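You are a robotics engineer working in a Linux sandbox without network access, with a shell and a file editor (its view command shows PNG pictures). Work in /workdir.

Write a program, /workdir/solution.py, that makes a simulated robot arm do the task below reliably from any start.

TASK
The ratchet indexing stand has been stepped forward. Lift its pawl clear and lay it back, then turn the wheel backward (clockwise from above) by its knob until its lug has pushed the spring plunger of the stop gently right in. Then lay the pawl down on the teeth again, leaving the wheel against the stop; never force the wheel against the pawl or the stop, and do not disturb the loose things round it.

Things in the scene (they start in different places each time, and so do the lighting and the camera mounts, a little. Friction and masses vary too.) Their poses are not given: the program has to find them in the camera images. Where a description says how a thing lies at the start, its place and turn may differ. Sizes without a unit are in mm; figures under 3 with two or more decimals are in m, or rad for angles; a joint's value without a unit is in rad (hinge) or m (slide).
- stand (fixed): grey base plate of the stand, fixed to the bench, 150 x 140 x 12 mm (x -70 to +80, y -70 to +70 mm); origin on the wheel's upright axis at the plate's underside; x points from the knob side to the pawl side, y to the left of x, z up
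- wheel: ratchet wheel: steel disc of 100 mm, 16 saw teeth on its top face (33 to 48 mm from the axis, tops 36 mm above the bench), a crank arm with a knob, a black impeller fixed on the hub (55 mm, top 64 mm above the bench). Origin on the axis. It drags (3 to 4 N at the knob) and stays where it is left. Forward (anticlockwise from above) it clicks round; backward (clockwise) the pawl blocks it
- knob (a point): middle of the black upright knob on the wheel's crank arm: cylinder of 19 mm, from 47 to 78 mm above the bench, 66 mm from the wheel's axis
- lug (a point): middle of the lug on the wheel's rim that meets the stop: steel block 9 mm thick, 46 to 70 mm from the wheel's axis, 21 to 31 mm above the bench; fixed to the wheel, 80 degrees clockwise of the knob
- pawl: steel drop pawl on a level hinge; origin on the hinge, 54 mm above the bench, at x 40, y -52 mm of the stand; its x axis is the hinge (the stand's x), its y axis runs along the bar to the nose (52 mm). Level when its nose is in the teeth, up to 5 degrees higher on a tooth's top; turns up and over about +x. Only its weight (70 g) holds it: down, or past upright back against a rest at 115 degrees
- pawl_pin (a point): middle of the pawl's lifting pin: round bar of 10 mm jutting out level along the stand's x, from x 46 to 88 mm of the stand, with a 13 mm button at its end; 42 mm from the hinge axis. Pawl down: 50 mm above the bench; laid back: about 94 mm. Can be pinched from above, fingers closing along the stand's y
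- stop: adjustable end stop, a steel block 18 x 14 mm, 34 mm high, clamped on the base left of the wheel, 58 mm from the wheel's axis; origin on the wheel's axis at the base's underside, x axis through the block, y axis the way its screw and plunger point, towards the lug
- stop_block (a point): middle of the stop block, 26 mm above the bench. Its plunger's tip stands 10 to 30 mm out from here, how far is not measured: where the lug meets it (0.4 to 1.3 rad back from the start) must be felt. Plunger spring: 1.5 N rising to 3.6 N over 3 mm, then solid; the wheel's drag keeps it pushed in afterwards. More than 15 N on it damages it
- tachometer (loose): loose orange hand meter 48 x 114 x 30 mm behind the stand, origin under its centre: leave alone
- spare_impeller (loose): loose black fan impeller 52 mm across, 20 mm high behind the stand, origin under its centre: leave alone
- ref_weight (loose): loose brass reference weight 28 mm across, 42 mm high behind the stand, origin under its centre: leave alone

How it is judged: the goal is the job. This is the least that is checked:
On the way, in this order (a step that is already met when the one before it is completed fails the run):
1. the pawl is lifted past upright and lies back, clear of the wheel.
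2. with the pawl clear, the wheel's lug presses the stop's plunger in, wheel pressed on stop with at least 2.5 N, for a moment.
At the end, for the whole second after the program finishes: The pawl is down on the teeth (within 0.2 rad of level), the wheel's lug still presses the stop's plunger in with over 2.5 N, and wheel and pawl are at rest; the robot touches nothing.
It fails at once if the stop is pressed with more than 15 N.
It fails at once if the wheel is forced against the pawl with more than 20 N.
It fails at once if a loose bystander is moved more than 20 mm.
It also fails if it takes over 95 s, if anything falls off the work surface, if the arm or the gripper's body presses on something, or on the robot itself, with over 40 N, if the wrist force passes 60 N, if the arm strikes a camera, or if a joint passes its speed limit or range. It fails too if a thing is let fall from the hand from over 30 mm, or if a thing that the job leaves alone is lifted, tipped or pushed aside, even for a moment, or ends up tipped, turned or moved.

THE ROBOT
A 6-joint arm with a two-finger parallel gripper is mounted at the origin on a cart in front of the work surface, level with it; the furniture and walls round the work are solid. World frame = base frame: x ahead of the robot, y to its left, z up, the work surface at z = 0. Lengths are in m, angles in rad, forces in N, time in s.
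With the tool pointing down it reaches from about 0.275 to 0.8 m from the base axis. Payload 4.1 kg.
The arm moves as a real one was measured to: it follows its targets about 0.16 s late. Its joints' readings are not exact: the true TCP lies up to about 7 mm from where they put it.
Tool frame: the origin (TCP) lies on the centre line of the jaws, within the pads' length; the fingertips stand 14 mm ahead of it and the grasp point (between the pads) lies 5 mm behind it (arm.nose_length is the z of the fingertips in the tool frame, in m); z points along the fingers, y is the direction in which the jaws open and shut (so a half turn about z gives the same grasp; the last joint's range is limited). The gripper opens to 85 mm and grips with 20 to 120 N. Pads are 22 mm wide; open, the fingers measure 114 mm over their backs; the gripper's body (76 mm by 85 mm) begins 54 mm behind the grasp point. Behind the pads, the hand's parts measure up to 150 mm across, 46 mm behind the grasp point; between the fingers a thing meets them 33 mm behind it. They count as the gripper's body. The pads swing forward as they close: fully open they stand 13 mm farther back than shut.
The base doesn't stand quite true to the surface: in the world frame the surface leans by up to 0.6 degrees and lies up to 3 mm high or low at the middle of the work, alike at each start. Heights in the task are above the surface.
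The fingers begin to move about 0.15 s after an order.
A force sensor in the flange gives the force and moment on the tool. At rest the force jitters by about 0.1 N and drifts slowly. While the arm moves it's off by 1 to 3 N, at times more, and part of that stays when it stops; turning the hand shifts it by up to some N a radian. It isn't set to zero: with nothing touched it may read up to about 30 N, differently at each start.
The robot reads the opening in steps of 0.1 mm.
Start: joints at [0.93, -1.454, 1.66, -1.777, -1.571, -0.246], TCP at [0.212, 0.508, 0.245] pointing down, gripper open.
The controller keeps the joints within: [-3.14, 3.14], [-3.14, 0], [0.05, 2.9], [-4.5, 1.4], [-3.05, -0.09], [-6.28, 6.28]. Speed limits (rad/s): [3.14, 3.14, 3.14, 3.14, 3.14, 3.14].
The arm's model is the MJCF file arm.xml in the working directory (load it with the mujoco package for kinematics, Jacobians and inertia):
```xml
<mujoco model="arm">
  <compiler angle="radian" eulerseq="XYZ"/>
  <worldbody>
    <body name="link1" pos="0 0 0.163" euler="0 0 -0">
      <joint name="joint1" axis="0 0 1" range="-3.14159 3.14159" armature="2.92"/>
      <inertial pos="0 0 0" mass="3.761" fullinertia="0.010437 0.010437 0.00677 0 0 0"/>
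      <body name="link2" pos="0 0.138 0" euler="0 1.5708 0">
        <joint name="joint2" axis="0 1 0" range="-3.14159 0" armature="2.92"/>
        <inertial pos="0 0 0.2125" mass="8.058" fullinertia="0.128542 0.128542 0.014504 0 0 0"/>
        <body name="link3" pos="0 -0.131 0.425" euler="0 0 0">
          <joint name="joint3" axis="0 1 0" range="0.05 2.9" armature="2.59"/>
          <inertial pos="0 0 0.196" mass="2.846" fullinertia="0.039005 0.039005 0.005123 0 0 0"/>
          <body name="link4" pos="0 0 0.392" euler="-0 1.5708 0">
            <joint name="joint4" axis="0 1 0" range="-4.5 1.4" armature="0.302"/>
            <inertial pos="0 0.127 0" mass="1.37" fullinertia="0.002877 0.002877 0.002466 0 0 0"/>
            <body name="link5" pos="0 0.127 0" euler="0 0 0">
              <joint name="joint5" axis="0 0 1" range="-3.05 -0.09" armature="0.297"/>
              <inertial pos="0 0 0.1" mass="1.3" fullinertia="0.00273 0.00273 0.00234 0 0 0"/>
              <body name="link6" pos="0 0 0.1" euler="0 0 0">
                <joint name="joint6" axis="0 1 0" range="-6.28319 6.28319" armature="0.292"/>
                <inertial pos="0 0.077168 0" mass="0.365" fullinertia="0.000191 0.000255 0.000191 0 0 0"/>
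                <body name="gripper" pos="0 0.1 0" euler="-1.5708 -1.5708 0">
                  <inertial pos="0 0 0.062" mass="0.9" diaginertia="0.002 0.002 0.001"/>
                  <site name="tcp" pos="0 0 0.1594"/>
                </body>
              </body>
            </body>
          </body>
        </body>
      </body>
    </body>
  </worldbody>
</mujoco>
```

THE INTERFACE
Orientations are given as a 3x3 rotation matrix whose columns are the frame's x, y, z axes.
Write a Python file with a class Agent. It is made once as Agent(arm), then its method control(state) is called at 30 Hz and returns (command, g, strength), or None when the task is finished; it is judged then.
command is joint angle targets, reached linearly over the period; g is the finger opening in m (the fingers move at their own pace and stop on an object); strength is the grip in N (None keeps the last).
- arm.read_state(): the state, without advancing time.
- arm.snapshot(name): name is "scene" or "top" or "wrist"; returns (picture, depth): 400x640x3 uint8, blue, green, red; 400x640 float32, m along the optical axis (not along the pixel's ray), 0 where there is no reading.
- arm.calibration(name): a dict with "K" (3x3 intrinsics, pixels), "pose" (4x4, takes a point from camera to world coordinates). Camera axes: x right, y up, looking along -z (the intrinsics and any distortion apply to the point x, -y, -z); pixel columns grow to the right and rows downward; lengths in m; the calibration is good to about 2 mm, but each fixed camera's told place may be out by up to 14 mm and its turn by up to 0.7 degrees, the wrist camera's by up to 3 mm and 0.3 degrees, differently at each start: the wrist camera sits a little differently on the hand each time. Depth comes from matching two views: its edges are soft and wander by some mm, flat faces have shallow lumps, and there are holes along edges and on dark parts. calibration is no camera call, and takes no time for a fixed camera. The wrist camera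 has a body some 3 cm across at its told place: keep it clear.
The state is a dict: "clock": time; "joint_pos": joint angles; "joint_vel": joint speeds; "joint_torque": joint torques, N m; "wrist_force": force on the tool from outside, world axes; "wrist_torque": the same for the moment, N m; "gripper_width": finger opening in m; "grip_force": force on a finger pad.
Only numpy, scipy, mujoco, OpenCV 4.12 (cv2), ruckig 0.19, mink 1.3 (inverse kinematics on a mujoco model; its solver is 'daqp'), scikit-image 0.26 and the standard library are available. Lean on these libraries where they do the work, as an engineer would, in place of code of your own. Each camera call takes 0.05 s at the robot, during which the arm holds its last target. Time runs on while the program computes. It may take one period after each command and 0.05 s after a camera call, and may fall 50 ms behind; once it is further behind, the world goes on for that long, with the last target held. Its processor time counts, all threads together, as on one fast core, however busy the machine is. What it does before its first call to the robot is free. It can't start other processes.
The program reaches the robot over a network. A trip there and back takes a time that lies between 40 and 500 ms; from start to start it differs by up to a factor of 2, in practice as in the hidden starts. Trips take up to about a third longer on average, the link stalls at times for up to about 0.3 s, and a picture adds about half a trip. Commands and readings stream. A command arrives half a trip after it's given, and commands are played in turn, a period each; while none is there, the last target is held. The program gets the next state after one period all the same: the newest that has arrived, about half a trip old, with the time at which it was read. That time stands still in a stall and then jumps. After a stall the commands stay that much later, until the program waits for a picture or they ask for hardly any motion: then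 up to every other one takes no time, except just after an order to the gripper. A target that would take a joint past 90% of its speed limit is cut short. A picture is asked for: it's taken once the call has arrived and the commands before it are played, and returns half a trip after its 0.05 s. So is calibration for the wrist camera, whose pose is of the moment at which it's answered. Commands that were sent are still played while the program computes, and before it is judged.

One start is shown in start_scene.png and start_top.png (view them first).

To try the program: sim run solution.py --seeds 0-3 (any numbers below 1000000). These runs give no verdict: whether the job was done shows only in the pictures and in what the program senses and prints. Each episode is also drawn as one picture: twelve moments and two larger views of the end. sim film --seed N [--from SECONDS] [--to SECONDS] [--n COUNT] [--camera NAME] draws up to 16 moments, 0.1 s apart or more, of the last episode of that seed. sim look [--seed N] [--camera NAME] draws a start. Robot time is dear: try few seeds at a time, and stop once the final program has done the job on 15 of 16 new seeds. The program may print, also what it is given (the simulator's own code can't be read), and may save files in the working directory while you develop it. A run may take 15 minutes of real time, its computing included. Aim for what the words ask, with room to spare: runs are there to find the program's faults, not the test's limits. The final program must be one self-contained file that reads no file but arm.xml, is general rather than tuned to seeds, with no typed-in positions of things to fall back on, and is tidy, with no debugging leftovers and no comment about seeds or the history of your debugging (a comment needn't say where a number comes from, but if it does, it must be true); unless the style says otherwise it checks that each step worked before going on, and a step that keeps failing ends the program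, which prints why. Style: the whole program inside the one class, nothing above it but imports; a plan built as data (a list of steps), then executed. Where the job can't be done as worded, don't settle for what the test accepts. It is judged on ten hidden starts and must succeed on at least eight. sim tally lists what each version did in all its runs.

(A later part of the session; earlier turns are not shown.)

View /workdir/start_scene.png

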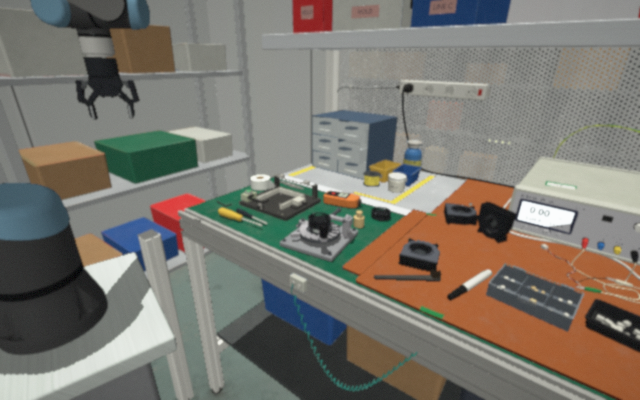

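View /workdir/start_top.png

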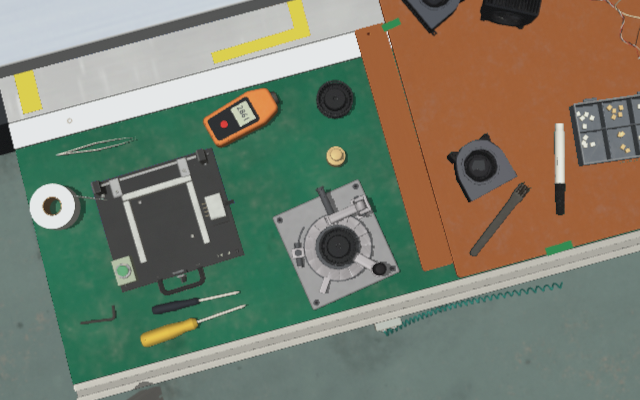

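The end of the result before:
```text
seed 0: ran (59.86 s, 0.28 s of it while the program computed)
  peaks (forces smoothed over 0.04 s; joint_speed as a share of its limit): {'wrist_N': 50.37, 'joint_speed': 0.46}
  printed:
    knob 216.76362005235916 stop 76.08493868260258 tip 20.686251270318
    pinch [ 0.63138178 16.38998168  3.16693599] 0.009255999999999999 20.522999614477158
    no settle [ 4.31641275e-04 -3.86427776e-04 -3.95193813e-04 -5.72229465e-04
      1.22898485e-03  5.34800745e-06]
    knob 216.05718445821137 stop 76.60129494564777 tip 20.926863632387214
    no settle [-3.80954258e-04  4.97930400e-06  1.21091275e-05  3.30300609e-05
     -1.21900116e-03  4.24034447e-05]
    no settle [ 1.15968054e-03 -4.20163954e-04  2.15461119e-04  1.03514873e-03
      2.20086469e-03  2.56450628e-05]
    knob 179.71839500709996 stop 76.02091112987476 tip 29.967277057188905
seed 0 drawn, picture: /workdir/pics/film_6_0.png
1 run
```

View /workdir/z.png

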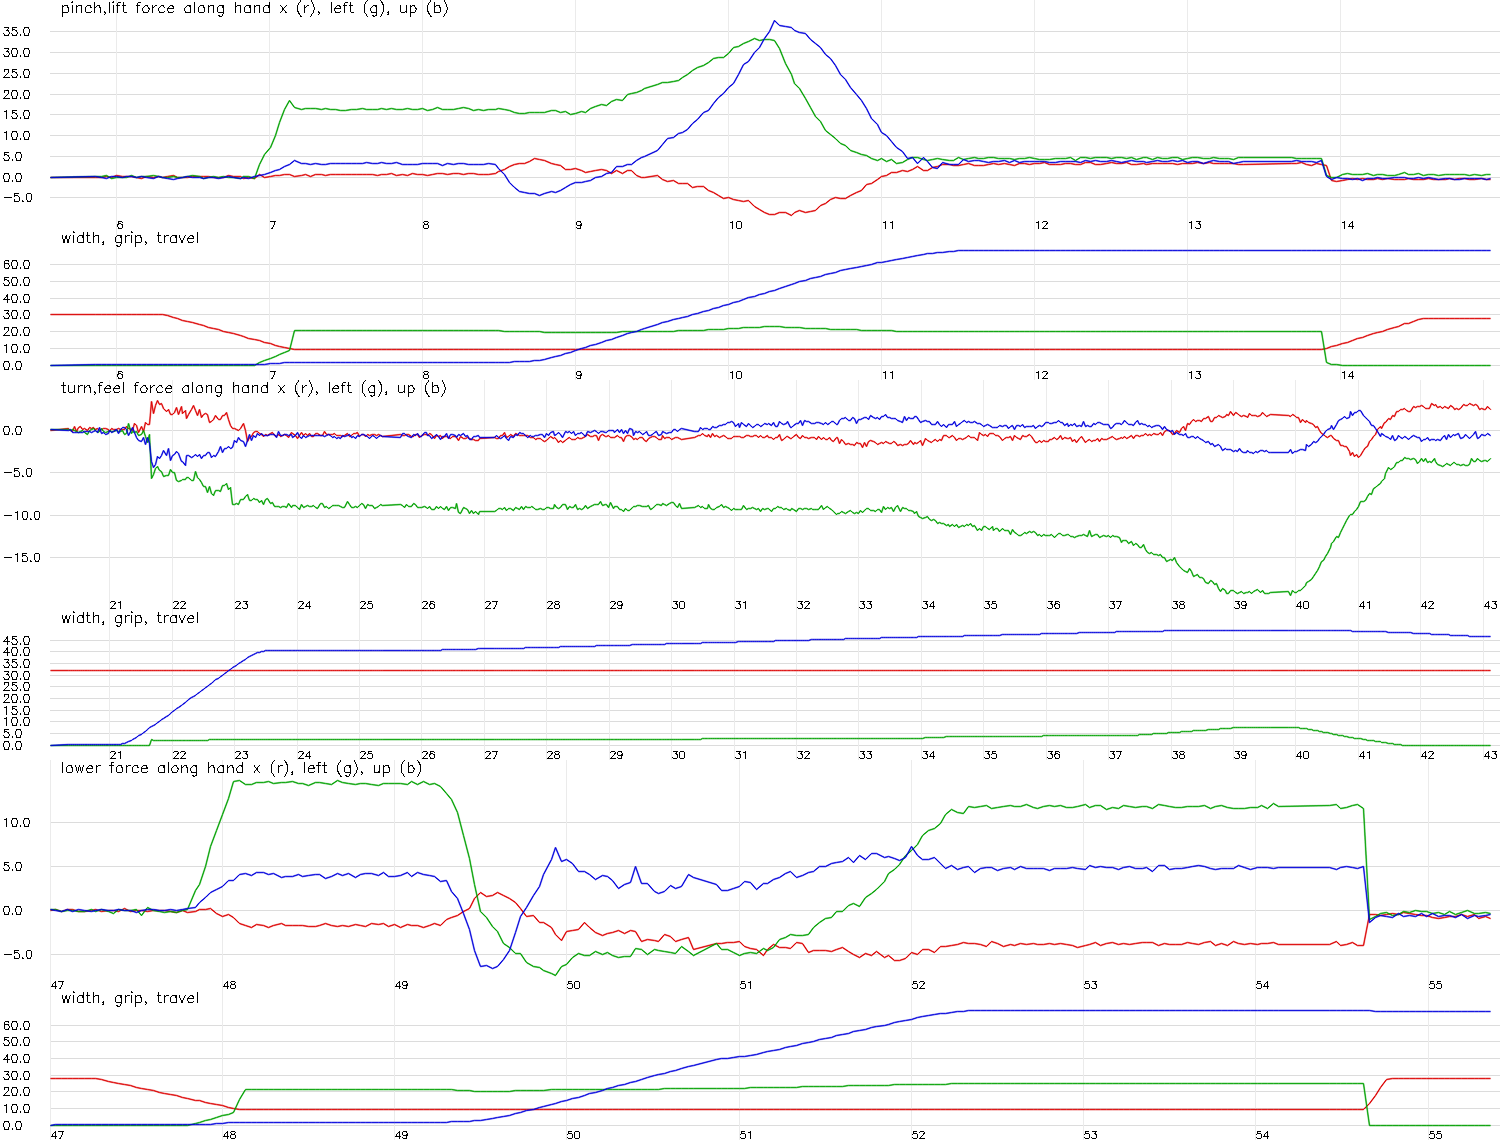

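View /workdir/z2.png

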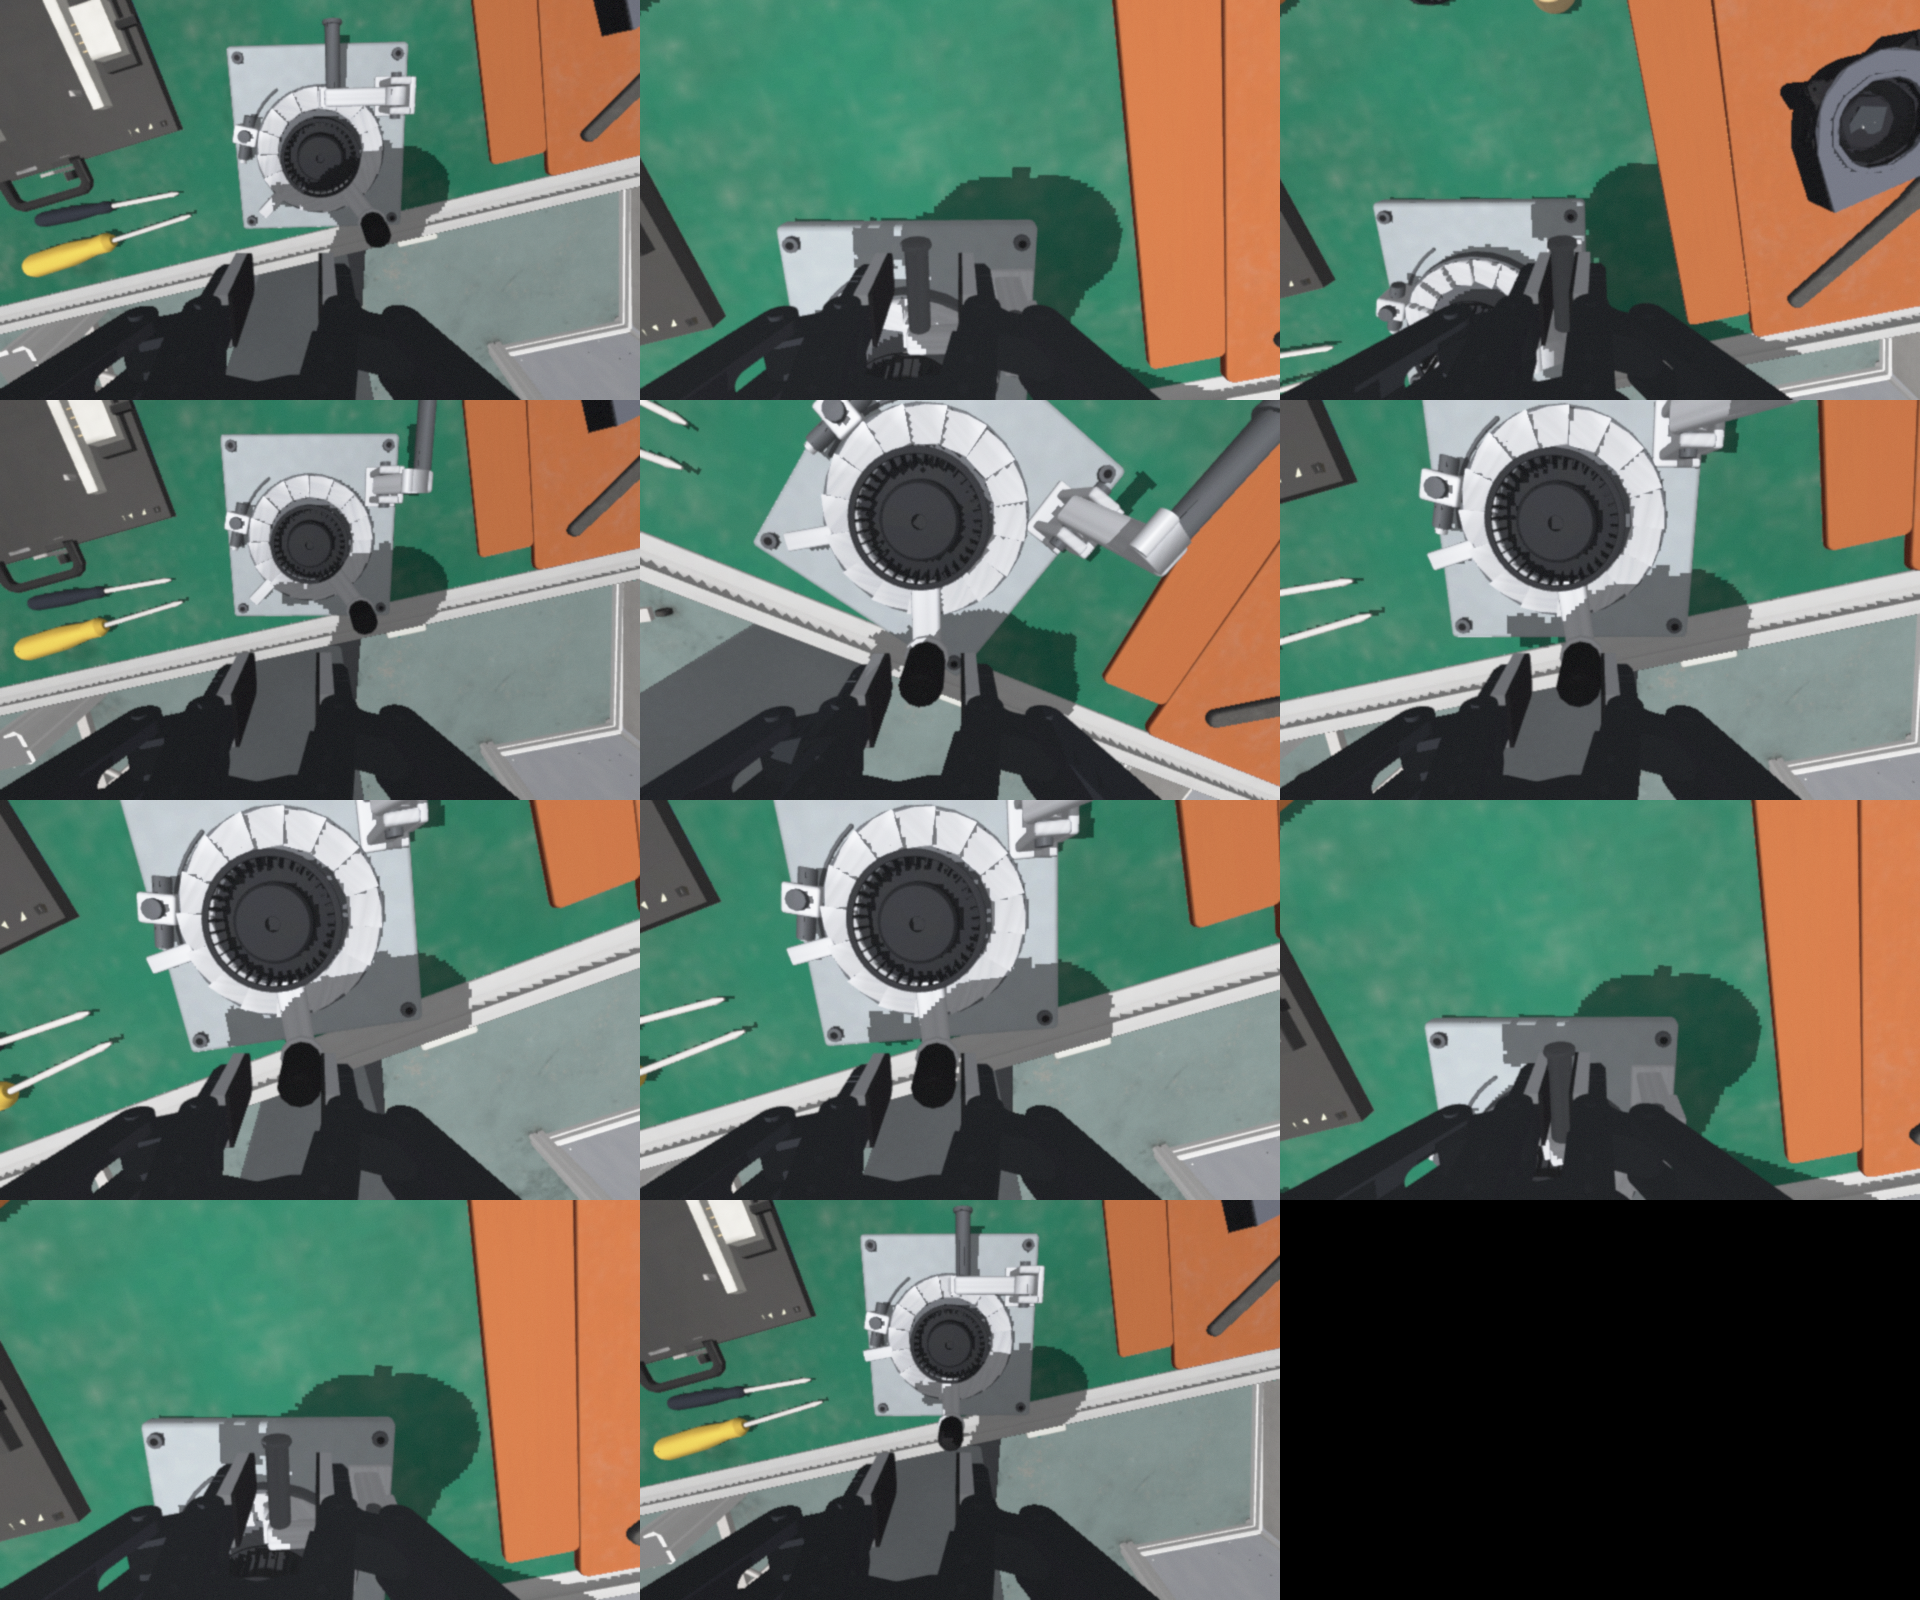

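```bash
cd /workdir; cat > t3.py <<'E'
import cv2,numpy as np,pickle,glob,sys
np.set_printoptions(precision=2,suppress=True,linewidth=150)
log,pics=pickle.load(open(sorted(glob.glob('d/r_*'))[-1],'rb'))
for tag,st,n in (('pinch',2,70),('turn',6,999),('feel',6,999)):
  l=[x for x in log if x[5]==tag][:n];F0=l[0][0]['wrist_force'];p0=l[0][1]
  print(tag)
  for x in l[::st]:
    s=x[0];y=x[2];R=np.array([[np.cos(y),-np.sin(y),0],[np.sin(y),np.cos(y),0],[0,0,1]])
    print('%.2f cmd %.2f'%(s['clock'],np.linalg.norm(x[1]-p0)*1e3),(x[4]-x[1])@R*1e3,(s['wrist_force']-F0)@R,'%.2f %.1f %.1f'%(s['grip_force'],s['gripper_width']*1e3,x[3]*1e3))
I=[cv2.resize(pics[k][2][a:a+130,b:b+100],None,fx=5,fy=5,interpolation=cv2.INTER_CUBIC) for k,a,b in((5,0,130),(6,50,110),(7,60,110),(8,60,120))]
cv2.imwrite('z.png',np.hstack(I))
E
python t3.py
```

View /workdir/z.png

```text
pinch
5.57 cmd 0.00 [-0.02  0.01  0.11] [0. 0. 0.] 0.00 30.0 30.0
5.90 cmd 0.00 [-0.  0. -0.] [0.09 0.27 0.03] 0.00 30.0 30.0
5.97 cmd 0.00 [-0. -0. -0.] [ 0.04 -0.02  0.15] 0.00 30.0 30.0
6.04 cmd 0.00 [-0. -0. -0.] [ 0.2   0.09 -0.  ] 0.00 30.0 30.0
6.10 cmd 0.00 [-0. -0. -0.] [0.16 0.5  0.16] 0.00 30.0 28.3
6.17 cmd 0.00 [-0. -0. -0.] [-0.2   0.34  0.14] 0.00 30.0 26.7
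6.24 cmd 0.00 [-0. -0. -0.] [-0.02  0.71 -0.25] 0.00 30.0 25.0
6.30 cmd 0.00 [-0. -0. -0.] [ 0.05  0.2  -0.05] 0.00 30.0 23.4
6.38 cmd 0.00 [-0. -0. -0.] [ 0.37  0.37 -0.41] 0.00 28.4 21.7
6.43 cmd 0.00 [-0. -0. -0.] [0.06 0.15 0.03] 0.00 26.8 20.1
6.50 cmd 0.00 [-0. -0. -0.] [0.34 0.48 0.  ] 0.00 25.2 18.4
6.57 cmd 0.00 [-0. -0. -0.] [ 0.13 -0.03 -0.3 ] 0.00 23.5 16.8
6.63 cmd 0.00 [-0. -0. -0.] [0.02 0.45 0.08] 0.00 21.8 15.1
6.70 cmd 0.00 [-0. -0. -0.] [ 0.1   0.27 -0.05] 0.00 20.3 13.4
6.77 cmd 0.00 [-0. -0. -0.] [ 0.16  0.05 -0.02] 0.00 18.6 11.8
6.83 cmd 0.00 [-0. -0. -0.] [-0.29  0.46  0.09] 0.00 17.0 10.1
6.90 cmd 0.00 [-0. -0. -0.] [-0.16 -0.05  0.24] 0.00 15.3 8.5
6.97 cmd 0.00 [ 0.05  0.3  -0.01] [0.09 5.66 0.71] 2.60 13.6 6.8
7.04 cmd 0.00 [ 0.09  0.9  -0.02] [ 0.5  10.15  1.6 ] 4.87 12.0 6.0
7.10 cmd 0.00 [ 0.14  1.37 -0.03] [ 0.7  16.38  2.57] 7.57 10.4 6.0
7.17 cmd 0.00 [ 0.16  1.74 -0.02] [ 0.3  16.87  3.98] 20.56 9.3 6.0
7.23 cmd 0.00 [ 0.16  1.75 -0.  ] [ 0.74 16.65  3.42] 20.52 9.3 6.0
7.30 cmd 0.00 [ 0.16  1.75 -0.  ] [ 0.72 16.63  3.3 ] 20.52 9.3 6.0
7.37 cmd 0.00 [ 0.15  1.75 -0.01] [ 0.52 16.77  3.16] 20.52 9.3 6.0
7.43 cmd 0.00 [ 0.16  1.75 -0.  ] [ 0.72 16.5   3.4 ] 20.52 9.3 6.0
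7.50 cmd 0.00 [ 0.16  1.75 -0.  ] [ 0.73 16.25  3.37] 20.52 9.3 6.0
7.57 cmd 0.00 [ 0.16  1.75 -0.  ] [ 0.68 16.46  3.47] 20.52 9.3 6.0
7.63 cmd 0.00 [ 0.15  1.75 -0.01] [ 0.71 16.43  3.51] 20.52 9.3 6.0
7.71 cmd 0.00 [ 0.16  1.75 -0.  ] [ 0.54 16.48  3.39] 20.52 9.3 6.0
7.77 cmd 0.00 [ 0.16  1.75 -0.  ] [ 0.8  16.45  3.29] 20.52 9.3 6.0
7.83 cmd 0.00 [ 0.16  1.75 -0.  ] [ 0.48 16.52  3.53] 20.52 9.3 6.0
7.90 cmd 0.00 [ 0.16  1.75 -0.  ] [ 0.53 16.68  3.1 ] 20.52 9.3 6.0
7.97 cmd 0.00 [ 0.16  1.75 -0.  ] [ 0.61 16.5   3.17] 20.52 9.3 6.0
8.03 cmd 0.00 [ 0.16  1.75 -0.  ] [ 0.49 16.35  3.25] 20.52 9.3 6.0
8.10 cmd 0.00 [ 0.16  1.75 -0.  ] [ 1.   16.95  3.46] 20.52 9.3 6.0
turn
20.04 cmd 0.00 [-0.01  0.01  0.12] [0. 0. 0.] 0.00 32.0 32.0
20.50 cmd 0.00 [-0. -0.  0.] [ 0.41 -0.3  -0.29] 0.00 32.0 32.0
20.70 cmd 0.00 [-0.   -0.01  0.  ] [ 0.25 -0.01 -0.31] 0.00 32.0 32.0
20.90 cmd 0.19 [-0.  -0.2  0. ] [ 0.29 -0.24 -0.28] 0.00 32.0 32.0
21.10 cmd 2.19 [ 0.06 -2.07 -0.02] [ 0.2  -0.03  0.03] 0.00 32.0 32.0
21.30 cmd 6.00 [ 0.16 -4.6  -0.04] [ 0.22  0.72 -0.65] 0.00 32.0 32.0
21.50 cmd 9.99 [ 0.24 -5.39 -0.05] [ 0.46 -0.52 -1.35] 0.00 32.0 32.0
21.70 cmd 13.97 [ 0.34 -5.67  0.04] [ 2.07 -5.24 -4.41] 2.01 32.0 32.0
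21.90 cmd 17.94 [ 0.33 -5.73  0.02] [ 2.3  -5.38 -3.08] 1.96 32.0 32.0
22.10 cmd 21.90 [ 0.31 -5.75  0.01] [ 1.96 -6.03 -2.83] 2.00 32.0 32.0
22.31 cmd 25.83 [ 0.26 -5.6   0.01] [ 2.47 -5.96 -3.26] 2.05 32.0 32.0
22.50 cmd 29.74 [ 0.25 -5.8  -0.  ] [ 1.95 -6.61 -2.99] 2.12 32.0 32.0
22.70 cmd 33.63 [ 0.23 -5.83 -0.01] [ 1.84 -7.05 -3.14] 2.19 32.0 32.0
22.90 cmd 37.47 [ 0.2  -5.85 -0.01] [ 1.33 -6.93 -1.93] 2.28 32.0 32.0
23.10 cmd 40.30 [ 0.07 -4.85 -0.02] [ 0.33 -8.09 -1.27] 2.39 32.0 32.0
23.30 cmd 41.04 [-0.11 -2.24 -0.02] [-0.17 -7.99 -0.63] 2.45 32.0 32.0
23.50 cmd 41.04 [-0.17 -0.69 -0.01] [-0.4  -8.11 -0.71] 2.46 32.0 32.0
23.70 cmd 41.04 [-0.17 -0.46 -0.01] [-0.48 -8.99 -0.24] 2.46 32.0 32.0
23.91 cmd 41.04 [-0.17 -0.45 -0.01] [-0.2  -9.12 -0.55] 2.46 32.0 32.0
24.10 cmd 41.04 [-0.17 -0.44 -0.01] [-0.52 -9.08 -0.72] 2.46 32.0 32.0
24.30 cmd 41.04 [-0.17 -0.44 -0.01] [-0.32 -9.13 -0.72] 2.46 32.0 32.0
24.51 cmd 41.04 [-0.17 -0.44 -0.01] [-0.46 -9.24 -0.56] 2.46 32.0 32.0
24.70 cmd 41.04 [-0.17 -0.44 -0.01] [-0.6  -8.91 -1.07] 2.46 32.0 32.0
24.90 cmd 41.04 [-0.17 -0.44 -0.01] [-0.36 -9.05 -0.73] 2.46 32.0 32.0
25.10 cmd 41.04 [-0.17 -0.44 -0.01] [-0.69 -9.23 -0.67] 2.46 32.0 32.0
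25.30 cmd 41.04 [-0.17 -0.44 -0.01] [-0.38 -8.98 -0.74] 2.46 32.0 32.0
feel
25.37 cmd 0.00 [-0.17 -0.44 -0.01] [0. 0. 0.] 2.46 32.0 32.0
25.82 cmd 0.03 [-0.17 -0.47 -0.01] [-0.06 -0.1  -0.07] 2.46 32.0 32.0
26.03 cmd 0.19 [-0.17 -0.61 -0.01] [ 0.25 -0.07  0.45] 2.46 32.0 32.0
26.23 cmd 0.35 [-0.17 -0.65 -0.01] [ 0.08 -0.08  0.27] 2.47 32.0 32.0
26.43 cmd 0.51 [-0.17 -0.66 -0.01] [-0.2  -0.56 -0.17] 2.47 32.0 32.0
26.62 cmd 0.67 [-0.17 -0.66 -0.01] [-0.12 -0.9   0.11] 2.48 32.0 32.0
26.82 cmd 0.83 [-0.17 -0.67 -0.01] [-0.46 -0.86  0.05] 2.48 32.0 32.0
26.92 cmd 0.99 [-0.17 -0.75 -0.02] [-0.35 -0.71 -0.05] 2.49 32.0 32.0
27.23 cmd 1.15 [-0.18 -0.75 -0.02] [-0.43 -0.3  -0.04] 2.49 32.0 32.0
27.43 cmd 1.31 [-0.18 -0.82 -0.02] [ 0.1  -0.27 -0.02] 2.49 32.0 32.0
27.62 cmd 1.47 [-0.18 -0.83 -0.01] [-0.09 -0.38  0.4 ] 2.50 32.0 32.0
27.82 cmd 1.63 [-0.18 -0.83 -0.02] [-0.62 -0.41  0.15] 2.51 32.0 32.0
28.02 cmd 1.79 [-0.18 -0.82 -0.02] [-0.5  -0.23  0.19] 2.51 32.0 32.0
28.23 cmd 1.95 [-0.18 -0.83 -0.02] [-0.74 -0.23  0.31] 2.52 32.0 32.0
28.43 cmd 2.11 [-0.18 -0.83 -0.01] [-0.61 -0.18  0.64] 2.52 32.0 32.0
28.62 cmd 2.27 [-0.18 -0.83 -0.02] [-0.3   0.04  0.06] 2.53 32.0 32.0
28.82 cmd 2.43 [-0.18 -0.84 -0.02] [-0.81  0.2   0.34] 2.53 32.0 32.0
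29.02 cmd 2.59 [-0.19 -0.84 -0.02] [-0.44  0.41  0.71] 2.54 32.0 32.0
29.23 cmd 2.75 [-0.19 -0.83 -0.02] [-0.91 -0.62  0.35] 2.54 32.0 32.0
29.43 cmd 2.91 [-0.19 -0.83 -0.02] [-0.61 -0.06  0.57] 2.55 32.0 32.0
29.62 cmd 3.07 [-0.19 -0.84 -0.02] [-0.6   0.03  0.16] 2.56 32.0 32.0
29.83 cmd 3.23 [-0.2  -0.83 -0.02] [-0.78  0.04  0.28] 2.56 32.0 32.0
30.02 cmd 3.39 [-0.2  -0.84 -0.02] [-0.73  0.36  0.8 ] 2.57 32.0 32.0
30.15 cmd 3.55 [-0.2  -0.9  -0.03] [-0.85 -0.26  0.95] 2.57 32.0 32.0
30.43 cmd 3.71 [-0.2  -0.84 -0.02] [-0.35  0.11  0.65] 2.58 32.0 32.0
30.62 cmd 3.87 [-0.2  -0.84 -0.02] [-0.65 -0.35  0.87] 2.58 32.0 32.0
30.82 cmd 4.03 [-0.2  -0.85 -0.02] [-0.39 -0.2   1.41] 2.59 32.0 32.0
31.02 cmd 4.19 [-0.2  -0.84 -0.03] [-0.51 -0.37  1.21] 2.60 32.0 32.0
31.23 cmd 4.35 [-0.21 -0.85 -0.03] [-0.44 -0.31  1.6 ] 2.60 32.0 32.0
31.43 cmd 4.51 [-0.21 -0.85 -0.03] [-0.5  -0.63  1.22] 2.61 32.0 32.0
31.62 cmd 4.67 [-0.21 -0.85 -0.03] [-1.01 -0.35  1.62] 2.61 32.0 32.0
31.83 cmd 4.83 [-0.21 -0.84 -0.03] [-0.69 -0.25  1.52] 2.62 32.0 32.0
32.02 cmd 4.99 [-0.21 -0.85 -0.03] [-0.75 -0.32  1.6 ] 2.62 32.0 32.0
32.23 cmd 5.15 [-0.22 -0.84 -0.03] [-0.84 -0.31  1.51] 2.63 32.0 32.0
32.43 cmd 5.31 [-0.22 -0.85 -0.03] [-0.88 -0.43  1.4 ] 2.64 32.0 32.0
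32.63 cmd 5.47 [-0.22 -0.85 -0.03] [-0.88 -1.03  1.47] 2.64 32.0 32.0
32.83 cmd 5.62 [-0.22 -0.85 -0.03] [-1.57 -0.7   1.9 ] 2.65 32.0 32.0
33.02 cmd 5.78 [-0.22 -0.86 -0.03] [-1.56 -0.48  1.98] 2.65 32.0 32.0
33.23 cmd 5.94 [-0.22 -0.86 -0.03] [-1.41 -0.52  2.21] 2.66 32.0 32.0
33.42 cmd 6.10 [-0.22 -0.86 -0.03] [-1.46 -0.44  2.57] 2.67 32.0 32.0
33.62 cmd 6.26 [-0.23 -0.86 -0.04] [-1.89  0.07  1.91] 2.67 32.0 32.0
33.83 cmd 6.42 [-0.22 -0.86 -0.03] [-1.39 -0.52  2.19] 2.73 32.0 32.0
34.02 cmd 6.58 [-0.22 -0.9  -0.03] [-1.92 -1.49  1.81] 2.97 32.0 32.0
34.23 cmd 6.74 [-0.21 -0.94 -0.03] [-1.28 -1.72  1.45] 3.27 32.0 32.0
34.43 cmd 6.90 [-0.2  -0.98 -0.02] [-1.11 -2.21  1.39] 3.48 32.0 32.0
34.62 cmd 7.06 [-0.2  -1.01 -0.02] [-1.23 -2.4   1.56] 3.53 32.0 32.0
34.83 cmd 7.22 [-0.2  -1.02 -0.02] [-1.15 -2.46  1.69] 3.58 32.0 32.0
35.02 cmd 7.38 [-0.2  -1.02 -0.02] [-0.8  -2.38  1.34] 3.64 32.0 32.0
35.23 cmd 7.54 [-0.2  -1.03 -0.02] [-0.89 -2.7   1.13] 3.69 32.0 32.0
35.42 cmd 7.70 [-0.2  -1.04 -0.02] [-1.09 -3.37  1.2 ] 3.74 32.0 32.0
35.62 cmd 7.86 [-0.21 -1.05 -0.02] [-0.9  -3.36  1.48] 3.79 32.0 32.0
35.83 cmd 8.02 [-0.2  -1.06 -0.02] [-1.78 -3.13  0.96] 3.84 32.0 32.0
36.03 cmd 8.18 [-0.2  -1.06 -0.02] [-1.68 -3.47  1.69] 3.88 32.0 32.0
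36.23 cmd 8.34 [-0.2  -1.07 -0.02] [-1.04 -3.28  1.68] 3.93 32.0 32.0
36.42 cmd 8.50 [-0.2  -1.08 -0.02] [-1.74 -3.64  1.35] 3.99 32.0 32.0
36.62 cmd 8.66 [-0.2  -1.09 -0.02] [-1.88 -3.51  1.15] 4.04 32.0 32.0
36.83 cmd 8.82 [-0.2  -1.1  -0.02] [-1.44 -3.35  1.64] 4.09 32.0 32.0
37.03 cmd 8.98 [-0.2  -1.1  -0.02] [-1.31 -3.73  0.95] 4.13 32.0 32.0
37.23 cmd 9.14 [-0.2  -1.12 -0.02] [-1.43 -4.12  1.51] 4.19 32.0 32.0
37.42 cmd 9.30 [-0.2  -1.13 -0.02] [-1.1  -4.38  1.67] 4.27 32.0 32.0
37.62 cmd 9.46 [-0.19 -1.17 -0.02] [-1.22 -5.48  1.16] 4.55 32.0 32.0
37.83 cmd 9.62 [-0.18 -1.23 -0.01] [-0.86 -5.75  1.15] 4.94 32.0 32.0
38.02 cmd 9.78 [-0.16 -1.3  -0.  ] [-1.12 -6.44  0.73] 5.32 32.0 32.0
38.23 cmd 9.94 [-0.15 -1.37 -0.  ] [-0.61 -7.71  0.37] 5.72 32.0 32.0
38.42 cmd 10.10 [-0.12 -1.44  0.01] [ 0.46 -8.12  0.05] 6.15 32.0 32.0
38.63 cmd 10.20 [-0.11 -1.45  0.01] [ 0.33 -8.84 -0.94] 6.60 32.0 32.0
38.83 cmd 10.20 [-0.1  -1.37  0.01] [ 0.9  -9.69 -1.61] 7.01 32.0 32.0
39.02 cmd 10.20 [-0.08 -1.3   0.02] [  1.39 -10.17  -1.66] 7.35 32.0 32.0
39.23 cmd 10.20 [-0.08 -1.3   0.02] [  0.88 -10.19  -1.63] 7.40 32.0 32.0
39.42 cmd 10.20 [-0.08 -1.29  0.02] [  1.09 -10.23  -1.58] 7.40 32.0 32.0
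39.88 cmd 10.10 [-0.08 -1.19  0.02] [  1.04 -10.04  -1.84] 7.40 32.0 32.0
40.08 cmd 9.80 [-0.09 -0.96  0.02] [ 0.28 -9.94 -1.54] 7.27 32.0 32.0
40.27 cmd 9.51 [-0.13 -0.76  0.01] [ 0.16 -8.35 -0.56] 6.43 32.0 32.0
40.48 cmd 9.21 [-0.18 -0.57 -0.01] [-1.2  -5.94  0.59] 5.35 32.0 32.0
40.68 cmd 8.91 [-0.24 -0.39 -0.03] [-1.65 -3.74  1.95] 4.21 32.0 32.0
40.88 cmd 8.61 [-0.28 -0.2  -0.05] [-3.45 -1.07  2.99] 3.26 32.0 32.0
41.08 cmd 8.31 [-0.29 -0.05 -0.06] [-2.8   0.53  2.44] 2.43 32.0 32.0
41.27 cmd 8.01 [-0.24  0.11 -0.08] [-0.88  2.17  0.99] 1.59 32.0 32.0
41.48 cmd 7.71 [-0.15  0.25 -0.07] [ 1.1   4.54 -0.14] 0.75 32.0 32.0
41.67 cmd 7.41 [-0.03  0.39 -0.02] [ 2.15  5.32 -0.14] 0.03 32.0 32.0
41.88 cmd 7.11 [-0.    0.41  0.  ] [2.53 5.56 0.15] 0.00 32.0 32.0
42.08 cmd 6.81 [0.   0.41 0.  ] [ 2.34  5.63 -0.32] 0.00 32.0 32.0
42.27 cmd 6.51 [0.   0.41 0.  ] [ 2.57  4.93 -0.27] 0.00 32.0 32.0
42.48 cmd 6.21 [0.   0.41 0.  ] [ 2.79  4.73 -0.07] 0.00 32.0 32.0
42.68 cmd 5.91 [ 0.   0.4 -0. ] [ 2.91  4.84 -0.04] 0.00 32.0 32.0
42.88 cmd 5.71 [0.   0.31 0.  ] [3.   5.19 0.62] 0.00 32.0 32.0
43.08 cmd 5.71 [-0.    0.05  0.  ] [2.8  5.19 0.32] 0.00 32.0 32.0
```

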